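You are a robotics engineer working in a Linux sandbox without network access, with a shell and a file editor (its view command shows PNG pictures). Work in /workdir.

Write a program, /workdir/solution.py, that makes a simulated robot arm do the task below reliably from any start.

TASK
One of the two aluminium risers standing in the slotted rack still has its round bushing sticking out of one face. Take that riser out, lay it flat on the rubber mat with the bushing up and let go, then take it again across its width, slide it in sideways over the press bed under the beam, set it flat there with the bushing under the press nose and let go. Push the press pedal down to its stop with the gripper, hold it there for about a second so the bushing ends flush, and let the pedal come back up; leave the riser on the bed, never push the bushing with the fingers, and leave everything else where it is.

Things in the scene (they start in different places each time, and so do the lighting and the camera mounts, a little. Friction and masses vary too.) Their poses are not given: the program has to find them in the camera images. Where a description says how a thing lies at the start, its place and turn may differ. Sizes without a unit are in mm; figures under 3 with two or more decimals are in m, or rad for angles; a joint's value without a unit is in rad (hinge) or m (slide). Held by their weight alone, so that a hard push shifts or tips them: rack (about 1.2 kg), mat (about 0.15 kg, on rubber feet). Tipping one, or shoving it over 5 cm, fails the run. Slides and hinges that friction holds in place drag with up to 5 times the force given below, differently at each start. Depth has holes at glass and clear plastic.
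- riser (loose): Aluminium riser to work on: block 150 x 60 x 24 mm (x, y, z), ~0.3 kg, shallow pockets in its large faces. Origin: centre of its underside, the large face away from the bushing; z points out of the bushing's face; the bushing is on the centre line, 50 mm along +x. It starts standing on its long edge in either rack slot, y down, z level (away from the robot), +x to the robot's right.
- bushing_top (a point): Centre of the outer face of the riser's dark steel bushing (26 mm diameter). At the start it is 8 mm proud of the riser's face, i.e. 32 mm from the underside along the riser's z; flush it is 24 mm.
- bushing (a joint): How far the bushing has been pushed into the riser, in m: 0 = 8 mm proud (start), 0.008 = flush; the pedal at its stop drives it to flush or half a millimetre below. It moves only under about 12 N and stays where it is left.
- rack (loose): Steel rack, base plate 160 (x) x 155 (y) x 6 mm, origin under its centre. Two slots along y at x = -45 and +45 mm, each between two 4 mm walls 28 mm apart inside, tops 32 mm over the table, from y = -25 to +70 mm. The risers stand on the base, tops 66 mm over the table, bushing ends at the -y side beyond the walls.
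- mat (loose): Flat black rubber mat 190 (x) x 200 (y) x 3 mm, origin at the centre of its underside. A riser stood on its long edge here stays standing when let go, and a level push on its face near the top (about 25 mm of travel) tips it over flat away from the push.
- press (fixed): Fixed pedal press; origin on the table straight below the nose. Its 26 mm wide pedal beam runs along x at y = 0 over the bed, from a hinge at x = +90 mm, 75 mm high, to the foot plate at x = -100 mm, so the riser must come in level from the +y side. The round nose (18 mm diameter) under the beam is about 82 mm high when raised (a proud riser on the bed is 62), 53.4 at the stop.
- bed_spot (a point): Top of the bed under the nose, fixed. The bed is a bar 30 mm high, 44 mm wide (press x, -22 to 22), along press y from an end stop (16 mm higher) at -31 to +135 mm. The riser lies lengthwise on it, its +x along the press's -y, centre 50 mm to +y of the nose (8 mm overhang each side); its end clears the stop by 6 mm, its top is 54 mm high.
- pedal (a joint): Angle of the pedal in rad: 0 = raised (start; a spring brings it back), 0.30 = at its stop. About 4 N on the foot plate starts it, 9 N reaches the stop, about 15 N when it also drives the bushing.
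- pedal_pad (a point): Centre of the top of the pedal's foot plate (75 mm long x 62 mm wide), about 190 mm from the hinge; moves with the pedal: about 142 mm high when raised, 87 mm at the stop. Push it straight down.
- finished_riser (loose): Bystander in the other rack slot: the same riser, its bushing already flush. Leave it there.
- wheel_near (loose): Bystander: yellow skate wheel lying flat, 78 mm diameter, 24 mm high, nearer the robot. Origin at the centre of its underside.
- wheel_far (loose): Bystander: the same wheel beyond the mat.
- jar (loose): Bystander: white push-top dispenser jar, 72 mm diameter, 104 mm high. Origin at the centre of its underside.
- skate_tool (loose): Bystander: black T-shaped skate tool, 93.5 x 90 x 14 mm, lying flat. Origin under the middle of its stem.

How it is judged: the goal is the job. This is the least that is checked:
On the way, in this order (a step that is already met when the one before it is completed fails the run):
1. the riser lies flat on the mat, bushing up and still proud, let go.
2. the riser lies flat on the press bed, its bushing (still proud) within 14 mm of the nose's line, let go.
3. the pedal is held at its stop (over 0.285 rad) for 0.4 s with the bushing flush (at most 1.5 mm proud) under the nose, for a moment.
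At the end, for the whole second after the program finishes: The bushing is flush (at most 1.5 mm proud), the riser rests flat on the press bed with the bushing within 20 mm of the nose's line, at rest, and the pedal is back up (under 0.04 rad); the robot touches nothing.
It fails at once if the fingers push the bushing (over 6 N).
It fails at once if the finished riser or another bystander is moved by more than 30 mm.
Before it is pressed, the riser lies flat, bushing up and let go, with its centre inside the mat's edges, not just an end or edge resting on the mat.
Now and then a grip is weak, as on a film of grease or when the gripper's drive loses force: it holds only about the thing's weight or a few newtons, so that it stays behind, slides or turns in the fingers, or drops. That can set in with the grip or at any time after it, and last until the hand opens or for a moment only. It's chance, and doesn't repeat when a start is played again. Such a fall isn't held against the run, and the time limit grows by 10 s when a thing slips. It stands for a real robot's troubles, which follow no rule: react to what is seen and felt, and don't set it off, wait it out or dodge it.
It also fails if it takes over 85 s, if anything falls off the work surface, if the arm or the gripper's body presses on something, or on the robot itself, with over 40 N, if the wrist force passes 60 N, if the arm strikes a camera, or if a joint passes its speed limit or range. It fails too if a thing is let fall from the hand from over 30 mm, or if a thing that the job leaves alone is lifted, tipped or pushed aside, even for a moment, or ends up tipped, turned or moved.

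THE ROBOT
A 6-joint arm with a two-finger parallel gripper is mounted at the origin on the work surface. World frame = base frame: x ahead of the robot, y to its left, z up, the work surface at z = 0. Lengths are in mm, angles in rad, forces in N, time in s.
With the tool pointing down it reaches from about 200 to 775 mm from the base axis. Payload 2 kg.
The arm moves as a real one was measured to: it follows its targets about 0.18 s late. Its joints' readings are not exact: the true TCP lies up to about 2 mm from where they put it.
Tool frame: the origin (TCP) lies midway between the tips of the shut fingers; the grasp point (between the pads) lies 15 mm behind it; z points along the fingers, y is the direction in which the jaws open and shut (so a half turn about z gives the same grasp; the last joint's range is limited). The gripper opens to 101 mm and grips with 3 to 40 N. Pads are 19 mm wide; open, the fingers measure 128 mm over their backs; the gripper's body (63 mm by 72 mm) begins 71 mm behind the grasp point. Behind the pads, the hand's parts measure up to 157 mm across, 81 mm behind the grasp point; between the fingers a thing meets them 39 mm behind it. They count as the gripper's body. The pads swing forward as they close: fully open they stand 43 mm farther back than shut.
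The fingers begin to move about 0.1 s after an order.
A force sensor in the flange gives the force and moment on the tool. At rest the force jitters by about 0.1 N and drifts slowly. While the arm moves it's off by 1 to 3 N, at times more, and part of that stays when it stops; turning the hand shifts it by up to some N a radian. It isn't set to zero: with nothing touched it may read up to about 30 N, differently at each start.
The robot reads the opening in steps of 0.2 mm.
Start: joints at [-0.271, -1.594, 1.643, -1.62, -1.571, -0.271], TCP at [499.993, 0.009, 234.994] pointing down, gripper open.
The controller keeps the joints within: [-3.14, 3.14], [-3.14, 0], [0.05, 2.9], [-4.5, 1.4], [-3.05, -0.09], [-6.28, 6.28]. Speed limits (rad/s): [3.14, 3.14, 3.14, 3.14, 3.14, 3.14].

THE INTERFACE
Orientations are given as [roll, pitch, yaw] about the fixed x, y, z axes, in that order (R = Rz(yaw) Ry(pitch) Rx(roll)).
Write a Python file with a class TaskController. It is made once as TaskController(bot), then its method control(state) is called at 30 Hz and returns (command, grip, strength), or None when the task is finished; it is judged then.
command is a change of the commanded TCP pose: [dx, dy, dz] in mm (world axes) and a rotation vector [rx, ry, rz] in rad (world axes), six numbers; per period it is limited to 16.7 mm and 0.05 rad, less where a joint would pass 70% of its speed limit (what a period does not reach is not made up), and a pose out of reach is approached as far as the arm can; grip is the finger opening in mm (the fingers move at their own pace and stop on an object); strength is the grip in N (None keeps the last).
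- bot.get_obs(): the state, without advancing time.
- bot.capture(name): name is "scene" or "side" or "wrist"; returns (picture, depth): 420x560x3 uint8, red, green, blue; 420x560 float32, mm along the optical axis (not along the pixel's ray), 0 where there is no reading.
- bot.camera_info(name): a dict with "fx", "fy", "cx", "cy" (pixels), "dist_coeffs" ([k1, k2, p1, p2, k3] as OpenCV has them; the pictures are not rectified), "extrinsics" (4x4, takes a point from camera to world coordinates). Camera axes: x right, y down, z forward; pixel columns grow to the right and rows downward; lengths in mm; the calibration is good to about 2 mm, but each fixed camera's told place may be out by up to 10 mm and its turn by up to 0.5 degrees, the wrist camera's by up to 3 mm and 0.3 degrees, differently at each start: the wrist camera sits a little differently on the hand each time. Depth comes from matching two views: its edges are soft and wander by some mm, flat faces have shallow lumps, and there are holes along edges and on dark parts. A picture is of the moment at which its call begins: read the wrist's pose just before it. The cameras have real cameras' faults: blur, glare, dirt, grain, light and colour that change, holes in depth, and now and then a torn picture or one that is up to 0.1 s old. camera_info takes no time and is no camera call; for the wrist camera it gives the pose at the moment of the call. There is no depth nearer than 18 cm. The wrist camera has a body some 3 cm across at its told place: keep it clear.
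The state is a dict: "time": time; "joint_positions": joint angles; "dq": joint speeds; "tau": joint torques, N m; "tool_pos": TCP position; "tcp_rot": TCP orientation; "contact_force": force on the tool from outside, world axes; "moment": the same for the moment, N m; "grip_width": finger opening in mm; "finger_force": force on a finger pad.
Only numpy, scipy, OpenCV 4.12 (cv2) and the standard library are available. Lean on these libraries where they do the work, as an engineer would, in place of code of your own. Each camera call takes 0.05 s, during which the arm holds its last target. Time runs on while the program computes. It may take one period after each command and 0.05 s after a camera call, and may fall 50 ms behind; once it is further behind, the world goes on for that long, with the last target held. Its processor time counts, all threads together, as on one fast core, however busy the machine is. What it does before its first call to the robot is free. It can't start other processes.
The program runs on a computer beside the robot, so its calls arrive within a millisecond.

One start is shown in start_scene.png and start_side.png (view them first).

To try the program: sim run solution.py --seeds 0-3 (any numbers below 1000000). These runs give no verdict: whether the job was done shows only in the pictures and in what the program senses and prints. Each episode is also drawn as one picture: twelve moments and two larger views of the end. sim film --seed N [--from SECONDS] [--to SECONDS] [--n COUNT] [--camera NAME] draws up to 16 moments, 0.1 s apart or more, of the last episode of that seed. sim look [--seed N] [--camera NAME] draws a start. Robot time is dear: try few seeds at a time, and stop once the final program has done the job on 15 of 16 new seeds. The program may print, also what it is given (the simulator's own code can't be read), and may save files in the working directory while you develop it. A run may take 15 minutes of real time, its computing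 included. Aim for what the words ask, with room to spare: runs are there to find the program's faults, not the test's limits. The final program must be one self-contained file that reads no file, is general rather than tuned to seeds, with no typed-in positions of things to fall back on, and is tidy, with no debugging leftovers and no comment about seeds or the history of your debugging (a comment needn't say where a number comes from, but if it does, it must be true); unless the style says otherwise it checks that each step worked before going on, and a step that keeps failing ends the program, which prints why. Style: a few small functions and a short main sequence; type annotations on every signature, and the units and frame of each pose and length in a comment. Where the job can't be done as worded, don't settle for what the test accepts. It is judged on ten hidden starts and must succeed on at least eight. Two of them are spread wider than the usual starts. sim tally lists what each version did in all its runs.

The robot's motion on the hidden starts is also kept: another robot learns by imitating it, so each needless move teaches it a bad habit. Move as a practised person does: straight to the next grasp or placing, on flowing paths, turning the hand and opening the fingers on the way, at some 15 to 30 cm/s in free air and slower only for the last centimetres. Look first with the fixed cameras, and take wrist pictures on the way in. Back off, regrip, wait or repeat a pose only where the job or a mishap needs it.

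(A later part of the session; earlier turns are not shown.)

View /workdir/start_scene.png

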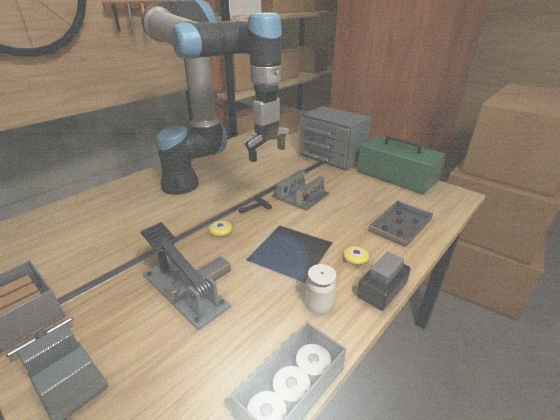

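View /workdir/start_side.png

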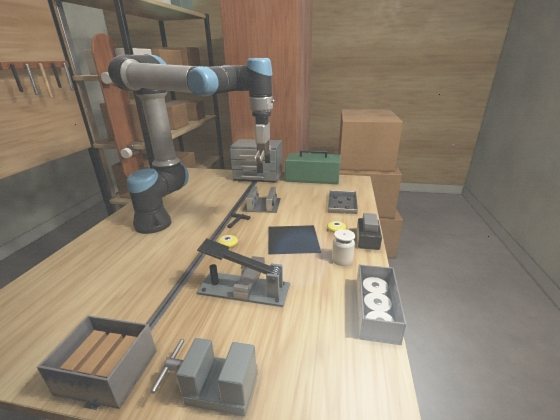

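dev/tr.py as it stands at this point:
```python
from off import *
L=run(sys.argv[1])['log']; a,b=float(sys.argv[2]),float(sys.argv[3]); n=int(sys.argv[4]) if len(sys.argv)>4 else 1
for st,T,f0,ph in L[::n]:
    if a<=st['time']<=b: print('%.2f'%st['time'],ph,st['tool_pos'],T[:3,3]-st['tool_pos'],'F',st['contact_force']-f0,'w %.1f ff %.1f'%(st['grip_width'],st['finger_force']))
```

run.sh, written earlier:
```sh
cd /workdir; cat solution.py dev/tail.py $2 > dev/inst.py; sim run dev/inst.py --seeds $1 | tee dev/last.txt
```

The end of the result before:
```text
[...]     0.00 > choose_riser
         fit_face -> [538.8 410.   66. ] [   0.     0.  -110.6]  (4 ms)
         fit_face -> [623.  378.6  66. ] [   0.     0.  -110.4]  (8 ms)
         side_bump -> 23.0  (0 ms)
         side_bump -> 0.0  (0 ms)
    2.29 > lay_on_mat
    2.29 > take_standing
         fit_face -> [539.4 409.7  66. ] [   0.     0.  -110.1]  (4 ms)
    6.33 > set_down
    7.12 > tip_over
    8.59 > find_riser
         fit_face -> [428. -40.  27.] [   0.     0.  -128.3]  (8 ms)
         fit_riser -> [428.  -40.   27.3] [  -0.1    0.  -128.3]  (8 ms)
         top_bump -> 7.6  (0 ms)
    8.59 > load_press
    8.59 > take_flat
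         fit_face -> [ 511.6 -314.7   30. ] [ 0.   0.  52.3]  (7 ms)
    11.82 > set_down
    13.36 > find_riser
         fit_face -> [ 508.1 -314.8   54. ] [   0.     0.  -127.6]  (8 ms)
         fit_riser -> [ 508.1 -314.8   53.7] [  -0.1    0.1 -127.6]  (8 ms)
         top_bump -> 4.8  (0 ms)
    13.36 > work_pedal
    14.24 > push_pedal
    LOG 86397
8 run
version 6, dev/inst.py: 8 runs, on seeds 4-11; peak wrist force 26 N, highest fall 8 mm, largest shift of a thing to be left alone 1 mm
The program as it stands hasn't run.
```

```bash
cd /workdir; grep drawn dev/last.txt; sim film --seed 5 --from 4 --to 14 --n 16 --camera side; python3 dev/tr.py 21937 13.9 18.3 3
```

```text
seed 4 drawn, picture: /workdir/pics/film_33_4.png
seed 5 drawn, picture: /workdir/pics/film_33_5.png
seed 6 drawn, picture: /workdir/pics/film_33_6.png
seed 7 drawn, picture: /workdir/pics/film_33_7.png
seed 8 drawn, picture: /workdir/pics/film_33_8.png
seed 9 drawn, picture: /workdir/pics/film_33_9.png
seed 10 drawn, picture: /workdir/pics/film_33_10.png
seed 11 drawn, picture: /workdir/pics/film_33_11.png
picture: /workdir/pics/part_0_5.png
13.97 work_pedal [ 454.5 -223.1  162.5] [ -8.8  -9.8 -10.9] F [ 0.3 -2.   1.8] w 0.0 ff 0.0
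14.07 push_pedal [ 449.2 -229.3  156.7] [ -4.2  -4.6 -12. ] F [-0.6 -1.8 -0.8] w -0.0 ff 0.0
14.17 push_pedal [ 446.5 -232.2  150. ] [ -3.1  -1.8 -12.2] F [-1.  -0.8  0.5] w -0.0 ff 0.0
14.27 push_pedal [ 444.8 -233.4  143.1] [ -3.7  -0.8 -12.3] F [-0.1  1.3  2.4] w 0.0 ff 1.0
14.37 push_pedal [ 442.7 -233.8  136.2] [ -3.6  -0.6 -12.4] F [-2.   1.8  4.8] w 0.0 ff 2.2
14.47 push_pedal [ 440.7 -234.   129.2] [ -3.3  -0.5 -12.4] F [-2.   2.2  5.7] w 0.0 ff 2.4
14.57 push_pedal [ 438.8 -234.1  122.2] [ -2.9  -0.5 -12.5] F [-2.   3.   6.1] w 0.0 ff 2.7
14.67 push_pedal [ 437.3 -234.3  115.3] [ -2.5  -0.4 -12.5] F [-2.2  3.1  6.5] w 0.0 ff 2.9
14.77 push_pedal [ 435.9 -234.4  108.3] [ -1.9  -0.4 -11.7] F [-1.8  3.3  7.8] w 0.0 ff 3.2
14.87 push_pedal [ 435.  -234.5  102. ] [-1.4 -0.3 -9. ] F [-2.4  4.8 13.4] w 0.0 ff 6.1
14.97 push_pedal [ 434.3 -234.5   97.1] [-0.9 -0.3 -6.2] F [-2.3  5.  13.1] w 0.0 ff 6.2
15.07 push_pedal [ 434.  -234.6   93.8] [-0.7 -0.2 -4.2] F [-2.3  5.1 12.8] w 0.0 ff 6.2
15.17 push_pedal [ 433.8 -234.6   91.7] [-0.5 -0.2 -2.7] F [-2.1  4.7 12.7] w 0.0 ff 6.3
15.27 push_pedal [ 433.7 -234.6   90.4] [-0.5 -0.2 -2.1] F [-2.5  4.9 12.7] w 0.0 ff 6.3
15.37 push_pedal [ 433.6 -234.6   89.6] [-0.5 -0.2 -1.8] F [-1.6  4.8 12.7] w 0.0 ff 6.3
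15.47 push_pedal [ 433.6 -234.6   88.9] [-0.4 -0.2 -1.7] F [-2.3  5.2 12.7] w 0.0 ff 6.4
15.57 push_pedal [ 433.6 -234.6   88.3] [-0.4 -0.2 -1.7] F [-1.8  4.8 12.6] w 0.0 ff 6.4
15.67 push_pedal [ 433.5 -234.6   87.6] [-0.4 -0.2 -1.7] F [-1.8  4.4 13. ] w 0.0 ff 6.4
15.77 push_pedal [ 433.5 -234.6   87. ] [-0.4 -0.2 -1.7] F [-2.1  4.7 13.2] w 0.0 ff 6.5
15.87 push_pedal [ 433.4 -234.6   86.4] [-0.4 -0.2 -1.7] F [-2.   4.9 13.5] w 0.0 ff 6.5
15.97 push_pedal [ 433.4 -234.7   85.9] [-0.4 -0.2 -1.8] F [-4.   6.4 19.1] w 0.0 ff 9.4
16.07 push_pedal [ 433.5 -234.7   85.8] [-0.5 -0.2 -0.7] F [-5.4  7.8 22.6] w 0.2 ff 11.1
16.17 push_pedal [ 433.4 -234.7   85.9] [-0.4 -0.2 -0.8] F [-4.   6.5 18.8] w 0.2 ff 9.2
16.27 push_pedal [ 433.4 -234.7   85.9] [-0.4 -0.2 -0.8] F [-3.4  6.2 17.4] w 0.2 ff 8.6
16.37 push_pedal [ 433.4 -234.6   85.9] [-0.4 -0.2 -0.8] F [-3.2  6.1 17. ] w 0.2 ff 8.4
16.47 push_pedal [ 433.4 -234.6   85.9] [-0.4 -0.2 -0.8] F [-3.2  6.  16.9] w 0.2 ff 8.3
16.57 push_pedal [ 433.4 -234.7   85.9] [-0.4 -0.2 -0.8] F [-3.1  6.2 16.7] w 0.2 ff 8.3
16.67 push_pedal [ 433.4 -234.6   85.9] [-0.4 -0.2 -0.8] F [-3.2  6.  16.8] w 0.2 ff 8.3
16.77 push_pedal [ 433.4 -234.6   85.9] [-0.4 -0.2 -0.8] F [-3.2  5.9 17. ] w 0.2 ff 8.3
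16.87 push_pedal [ 433.4 -234.7   85.9] [-0.4 -0.2 -0.8] F [-3.3  5.9 16.9] w 0.2 ff 8.3
16.97 push_pedal [ 433.4 -234.7   85.9] [-0.4 -0.2 -0.8] F [-3.1  6.  16.9] w 0.2 ff 8.3
17.07 push_pedal [ 433.4 -234.6   85.9] [-0.4 -0.2 -0.8] F [-3.2  6.  16.9] w 0.2 ff 8.3
17.17 push_pedal [ 433.4 -234.6   86. ] [ 0.1 -0.2  2.5] F [-2.2  5.  14.1] w 0.2 ff 7.8
17.27 push_pedal [ 433.5 -234.5   87.4] [ 1.7 -0.2 11.6] F [0.7 1.1 3.1] w 0.0 ff 3.6
17.37 push_pedal [ 434.2 -234.5   93.5] [ 2.7 -0.1 16.3] F [-3.2  0.8  2.3] w 0.0 ff 3.3
17.47 push_pedal [ 435.5 -234.4  102.5] [ 3.  0. 18.] F [-2.5 -0.3 -0.5] w 0.2 ff 2.9
17.57 push_pedal [ 437.2 -234.4  112.8] [ 2.8  0.1 18.7] F [-1.2 -0.7 -0.3] w 0.2 ff 2.5
17.67 push_pedal [ 439.1 -234.3  123.4] [ 2.4  0.1 18.9] F [ 2.9 -0.5 -2.5] w -0.0 ff 2.0
17.77 push_pedal [ 441.  -234.3  134.4] [ 2.   0.3 18.8] F [ 4.6 -1.3 -4.3] w -0.0 ff 1.5
17.87 push_pedal [ 442.4 -234.3  145.2] [ 1.9  0.4 17.8] F [ 2.7 -3.5 -3.6] w -0.0 ff 1.1
17.97 push_pedal [ 443.5 -234.2  155.2] [ 1.5  0.3 11.8] F [-0.4 -1.4 -3.3] w -0.0 ff 0.0
18.07 push_pedal [ 444.4 -234.1  162.2] [0.5 0.2 4.8] F [ 0.4 -1.9 -1.7] w -0.0 ff 0.0
18.17 push_pedal [ 444.8 -234.   165.3] [0.1 0.1 1.7] F [-0.7 -1.7 -1.6] w -0.0 ff 0.0
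```

View /workdir/pics/film_33_5.png

View /workdir/pics/part_0_5.png

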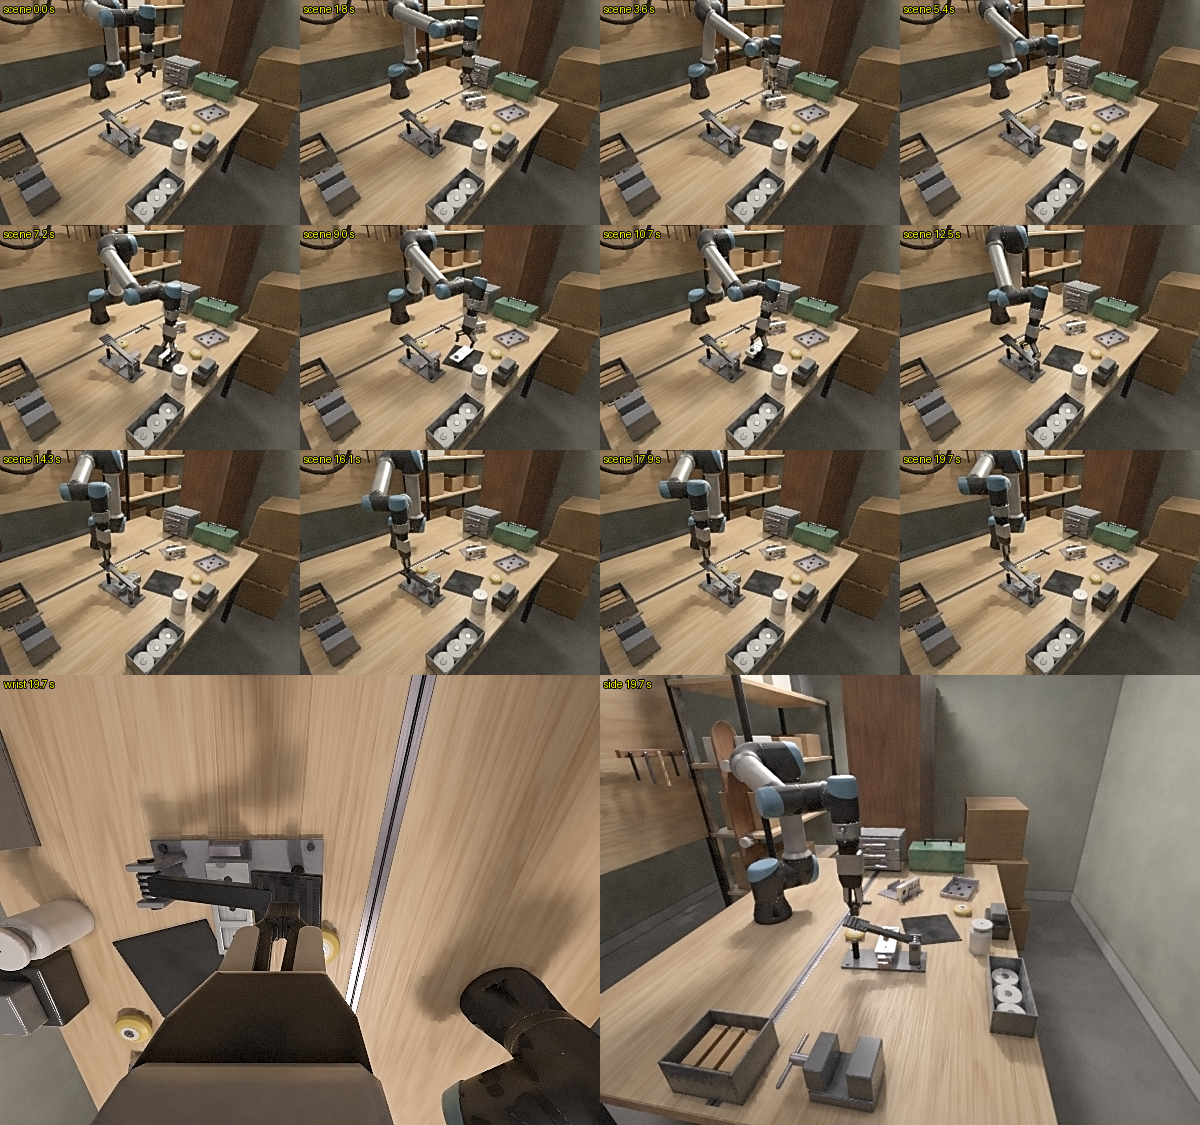

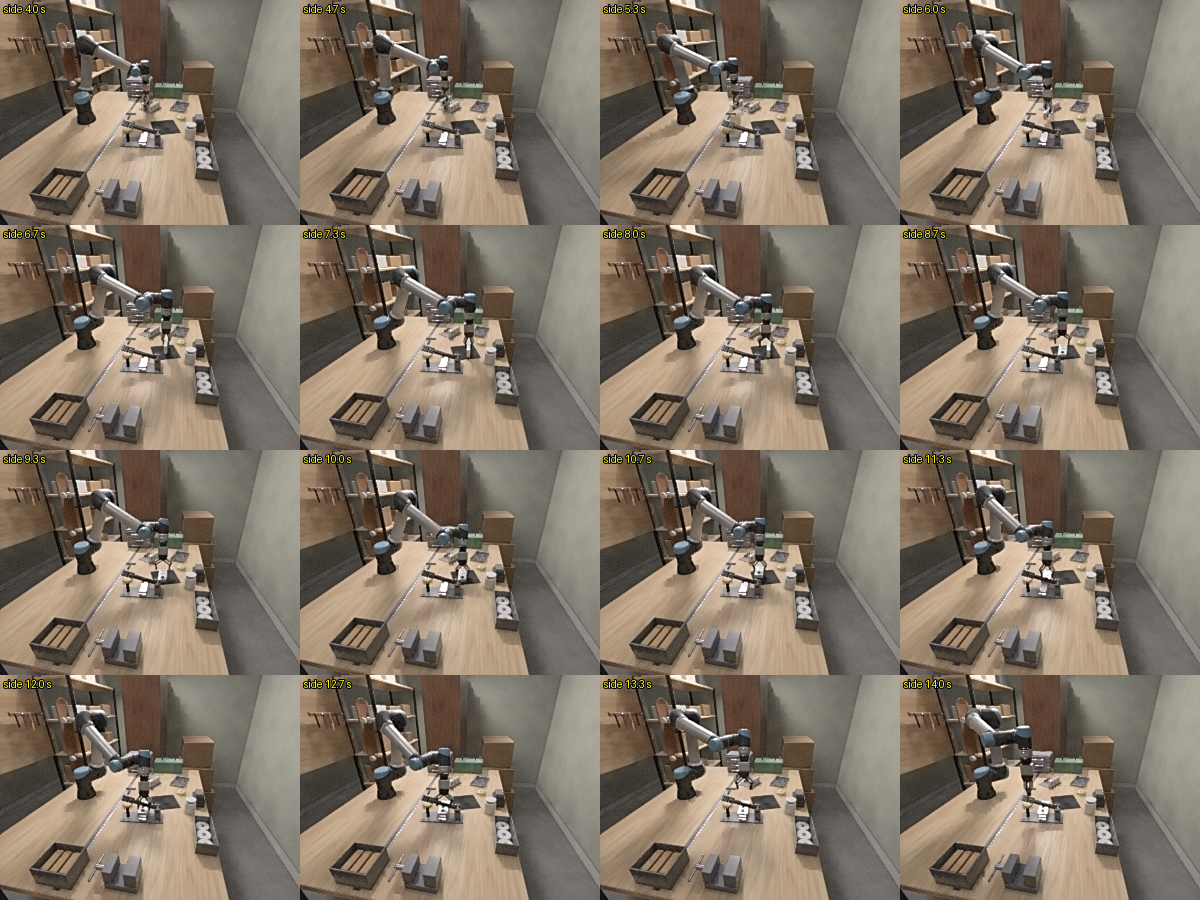

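```bash
cd /workdir; cat > dev/inj.py <<'E'

_S={'done':{}, 'since':None}
def inject(s,st,r):
    if 'rng' not in _S: _S['rng']=np.random.default_rng(abs(int(s.log[0][0]['contact_force']@[1e4,1e2,1]))+SALT)
    h=s.arm.held
    if h and h not in _S['done']:
        g=_S['rng']; _S['done'][h]=(st['time']+g.uniform(.4,2.0), int(g.choice(KINDS))); print('INJECT plan',h,_S['done'][h])
    if h:
        t0,n=_S['done'][h]
        if 0<=st['time']-t0<n*DT: return r[0],h+2.5,r[2]
    return r
_job=job
_wp=work_pedal
def work_pedal(arm,bench):
    try: yield from _wp(arm,bench)
    except Failure as e: print('FAILED',e)
    arm.opening=100.
    yield from arm.glide(flat_grip(on_bed(bench))@frame(z=-140,x=-90)); yield from arm.wait(.3)
    v=arm.look(); f=fit_riser(v,on_bed(bench),WIDTH); print('FINAL bump',top_bump(v,f),'bushing in press',to_local(bench.press,to_world(f,np.array([50,0,0.]))))
SALT=0; KINDS=[12,12,12,3]
E
bash dev/run.sh 12-19 dev/inj.py | grep -v -e search -e '> job' -e drawn -e printed -e 'fit_face' -e _bump -e '> take' -e '> set_d' -e '> push'; sim tally | tail -2
```

```text
seed 12: ran (23.67 s, 0.27 s of it while the program computed)
  peaks (forces smoothed over 0.04 s; joint_speed as a share of its limit): {'wrist_N': 25.6, 'joint_speed': 0.5}
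    0.00 > choose_riser
    2.05 > lay_on_mat
    INJECT plan 24.0 (5.559168153911804, 3)
    5.85 > tip_over
    7.32 > find_riser
         fit_riser -> [545.4  39.3  27.1] [  0.   -0.  -87.2]  (4 ms)
    7.32 > load_press
    INJECT plan 60.0 (9.321997525822367, 12)
    9.92 ! the riser slipped out of the fingers in load_press
    Recovering: the riser slipped out of the fingers.
    9.92 > recover
    10.78 > find_riser
         fit_riser -> None  (12 ms)
         find_lost_riser -> None  (16 ms)
         fit_riser -> [514.2 -96.9  26.9] [ -0.3   2.3 -78.8]  (8 ms)
         find_lost_riser -> Riser [514.2 -96.9  26.9] [ -0.3   2.3 -78.8] side 0  (16 ms)
    11.03 > load_press
    15.67 > find_riser
         fit_riser -> [ 498.8 -287.6   53.9] [  0.   -0.  -87.5]  (8 ms)
    15.67 > work_pedal
         fit_riser -> [ 499.2 -286.8   53.8] [ -0.1  -0.  -87.9]  (4 ms)
    FINAL bump 0.22183123325318072 bushing in press [-1.  -0.1 53.8]
    LOG 51595
seed 13: ran (27.29 s, 0.28 s of it while the program computed)
  peaks (forces smoothed over 0.04 s; joint_speed as a share of its limit): {'wrist_N': 27.68, 'joint_speed': 0.52}
    0.00 > choose_riser
    2.06 > lay_on_mat
    INJECT plan 24.0 (4.670086735054679, 12)
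    5.26 ! the riser slipped out of the fingers in lay_on_mat
    Recovering: the riser slipped out of the fingers.
    5.26 > recover
    5.96 > find_riser
         fit_riser -> None  (8 ms)
         find_lost_riser -> None  (16 ms)
         fit_riser -> [335.2 229.7  63.5] [  0.4   2.9 -84.9]  (8 ms)
         find_lost_riser -> Riser [335.2 229.7  63.5] [  0.4   2.9 -84.9] side 1  (12 ms)
    6.21 > lay_on_mat
    10.18 > tip_over
    11.64 > find_riser
         fit_riser -> [448.5  40.3  27.3] [  0.   -0.  -90.5]  (4 ms)
    11.64 > load_press
    INJECT plan 60.0 (14.212101400451543, 12)
    15.74 > find_riser
         fit_riser -> [ 535.7 -178.5   54. ] [  0.   -0.  -85.9]  (12 ms)
    15.74 > load_press
    19.32 > find_riser
         fit_riser -> [ 538.4 -222.6   54. ] [ -0.1  -0.1 -90.8]  (4 ms)
    19.32 > work_pedal
         fit_riser -> [ 538.5 -222.5   54. ] [  0.1  -0.  -90.8]  (8 ms)
    FINAL bump 0.2327971023124583 bushing in press [-3.1 -0.4 54. ]
    LOG 29199
seed 14: ran (23.37 s, 0.26 s of it while the program computed)
  peaks (forces smoothed over 0.04 s; joint_speed as a share of its limit): {'wrist_N': 23.01, 'joint_speed': 0.5}
    0.00 > choose_riser
    1.84 > lay_on_mat
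    INJECT plan 24.0 (5.129552139641145, 3)
    5.41 > tip_over
    6.88 > find_riser
         fit_riser -> [615.1  -1.9  27.2] [  0.1  -0.2 -77.1]  (4 ms)
    6.88 > load_press
    INJECT plan 60.0 (9.149302499739, 12)
    9.74 ! the riser slipped out of the fingers in load_press
    Recovering: the riser slipped out of the fingers.
    9.74 > recover
    10.61 > find_riser
         fit_riser -> [ 540.6 -189.6   23.8] [-0.   0.  98.4]  (8 ms)
         find_lost_riser -> Riser [ 540.6 -189.6   23.8] [  0.   -0.  -81.6] side 0  (12 ms)
    10.61 > load_press
    15.38 > find_riser
         fit_riser -> [ 514.4 -378.    53.7] [  0.1  -0.  -77.5]  (8 ms)
    15.38 > work_pedal
         fit_riser -> [ 514.8 -377.4   53.7] [  0.1  -0.1 -77.1]  (4 ms)
    FINAL bump 0.279008519098785 bushing in press [-1.6  0.6 53.7]
    LOG 72661
seed 15: ran (23.07 s, 0.25 s of it while the program computed)
  peaks (forces smoothed over 0.04 s; joint_speed as a share of its limit): {'wrist_N': 25.86, 'joint_speed': 0.51}
    0.00 > choose_riser
    2.03 > lay_on_mat
    INJECT plan 24.0 (5.475262403597956, 12)
    6.07 > tip_over
    7.53 > find_riser
         fit_riser -> [478.6  34.2  27.2] [  0.1  -0.1 -86.5]  (4 ms)
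    7.53 > load_press
    INJECT plan 60.0 (9.577824488884858, 3)
    9.87 ! the riser slipped out of the fingers in load_press
    Recovering: the riser slipped out of the fingers.
    9.87 > recover
    10.73 > find_riser
         fit_riser -> [513.2 -94.5  26.5] [ -0.4   1.9 -84.1]  (1 ms)
         find_lost_riser -> Riser [513.2 -94.5  26.5] [ -0.4   1.9 -84.1] side 0  (12 ms)
    10.73 > load_press
    15.33 > find_riser
         fit_riser -> [ 550.7 -262.4   54. ] [ -0.    0.  -84.5]  (7 ms)
    15.33 > work_pedal
         fit_riser -> [ 550.9 -262.7   54. ] [ -0.    0.  -84.4]  (4 ms)
    FINAL bump 0.17139697274955468 bushing in press [ 2.5  1.9 53.9]
    LOG 23017
seed 16: ran (9.75 s, 0.27 s of it while the program computed)
  peaks (forces smoothed over 0.04 s; joint_speed as a share of its limit): {'wrist_N': 44.12, 'joint_speed': 0.52}
    0.00 > choose_riser
    2.08 > lay_on_mat
    INJECT plan 24.0 (5.226618350331908, 12)
    5.78 > tip_over
    7.25 > find_riser
         fit_riser -> [610.1 131.9  13.5] [-35.2  -0.1 -77.3]  (12 ms)
    7.25 > lay_on_mat
    8.13 ! the hand bumped into something in take_flat
    8.13 ! the hand bumped into something in lay_on_mat
    Recovering: the hand bumped into something.
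    8.13 > recover
    8.30 ! the hand bumped into something in recover
    8.30 ! the hand bumped into something in job
    Stopped: the hand bumped into something.
    LOG 65228
seed 17: ran (25.97 s, 0.23 s of it while the program computed)
  peaks (forces smoothed over 0.04 s; joint_speed as a share of its limit): {'wrist_N': 24.14, 'joint_speed': 0.52}
    0.00 > choose_riser
    1.75 > lay_on_mat
    INJECT plan 24.0 (3.750999412700469, 3)
    4.05 ! the riser slipped out of the fingers in take_standing
    4.05 ! the riser slipped out of the fingers in lay_on_mat
    Recovering: the riser slipped out of the fingers.
    4.05 > recover
    4.72 > find_riser
         fit_riser -> [458.3 240.3  65.9] [  0.3  -0.1 100.8]  (4 ms)
         find_lost_riser -> Riser [458.3 240.3  65.9] [ -0.3   0.1 -79.2] side 1  (12 ms)
    4.72 > lay_on_mat
    8.48 > tip_over
    9.95 > find_riser
         fit_riser -> [607.9  -1.3  27.3] [   0.1   -0.  -125.9]  (8 ms)
    9.95 > load_press
    INJECT plan 60.0 (11.722882019322116, 3)
    12.00 ! the riser slipped out of the fingers in load_press
    Recovering: the riser slipped out of the fingers.
    12.00 > recover
    12.87 > find_riser
         fit_riser -> [587.4 -52.9  27.5] [ 0.3  0.2 48.4]  (4 ms)
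         find_lost_riser -> Riser [587.4 -52.9  27.5] [  -0.3   -0.2 -131.6] side 0  (12 ms)
    12.87 > load_press
    18.03 > find_riser
         fit_riser -> [ 498.7 -361.7   53.9] [  -0.    -0.  -125.2]  (6 ms)
    18.03 > work_pedal
         fit_riser -> [ 498.6 -361.4   53.9] [  -0.    -0.1 -125.5]  (4 ms)
    FINAL bump 0.33972090030235913 bushing in press [-1.5  0.4 54. ]
    LOG 143737
seed 18: ran (26.77 s, 0.25 s of it while the program computed)
  peaks (forces smoothed over 0.04 s; joint_speed as a share of its limit): {'wrist_N': 23.74, 'joint_speed': 0.51}
    0.00 > choose_riser
    2.10 > lay_on_mat
    INJECT plan 24.0 (5.489409252582181, 3)
    5.77 ! the riser slipped out of the fingers in lay_on_mat
    Recovering: the riser slipped out of the fingers.
    5.77 > recover
    6.50 > find_riser
         fit_riser -> [507.9  48.   61.5] [ 0.4  1.5 79.1]  (8 ms)
         find_lost_riser -> Riser [507.9  48.   61.5] [  -0.4   -1.5 -100.9] side 1  (12 ms)
    6.50 > lay_on_mat
    9.87 > tip_over
    11.33 > find_riser
         fit_riser -> [456.4 -90.   27.1] [   0.     0.  -105.2]  (8 ms)
    11.33 > load_press
    INJECT plan 60.0 (12.922456467334253, 3)
    13.23 ! the riser slipped out of the fingers in load_press
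    Recovering: the riser slipped out of the fingers.
    13.23 > recover
    14.07 > find_riser
         fit_riser -> [ 461.2 -104.7   27.1] [ 0.   0.1 83.5]  (4 ms)
         find_lost_riser -> Riser [ 461.2 -104.7   27.1] [ -0.   -0.1 -96.5] side 0  (16 ms)
    14.07 > load_press
    18.77 > find_riser
         fit_riser -> [ 537.  -283.3   53.6] [  -0.2   -0.  -105.4]  (8 ms)
    18.77 > work_pedal
         fit_riser -> [ 537.8 -282.2   53.6] [  -0.     0.  -105.5]  (4 ms)
    FINAL bump 0.7634137697320103 bushing in press [-1.8 -0.9 53.6]
    LOG 62856
seed 19: ran (26.82 s, 0.25 s of it while the program computed)
  peaks (forces smoothed over 0.04 s; joint_speed as a share of its limit): {'wrist_N': 27.41, 'joint_speed': 0.52}
    0.00 > choose_riser
    2.10 > lay_on_mat
    INJECT plan 24.0 (4.641469637027966, 12)
    5.23 ! the riser slipped out of the fingers in lay_on_mat
    Recovering: the riser slipped out of the fingers.
    5.23 > recover
    5.93 > find_riser
         fit_riser -> [408.2 160.2  73.7] [  0.4   1.1 -86. ]  (8 ms)
         find_lost_riser -> Riser [408.2 160.2  73.7] [  0.4   1.1 -86. ] side 1  (16 ms)
    5.93 > lay_on_mat
    9.73 > tip_over
    11.20 > find_riser
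         fit_riser -> [536.9  73.9  27. ] [ -0.1  -0.  -84.4]  (8 ms)
    11.20 > load_press
    INJECT plan 60.0 (13.841504165488983, 12)
    15.27 > find_riser
         fit_riser -> [ 455.3 -142.8   53.6] [ -0.    0.  -87.5]  (12 ms)
    15.27 > load_press
    18.98 > find_riser
         fit_riser -> [ 457.  -196.2   53.6] [ -0.1  -0.2 -84.1]  (8 ms)
    18.98 > work_pedal
         fit_riser -> [ 456.6 -195.    53.6] [  0.1  -0.2 -84.9]  (8 ms)
    FINAL bump 0.03951149645614842 bushing in press [-0.5 -0.3 53.7]
    LOG 50148
8 run
version 7, dev/inst.py: 8 runs, on seeds 12-19; peak wrist force 44 N, highest fall 30 mm, largest shift of a thing to be left alone 1 mm
The program as it stands hasn't run.
```

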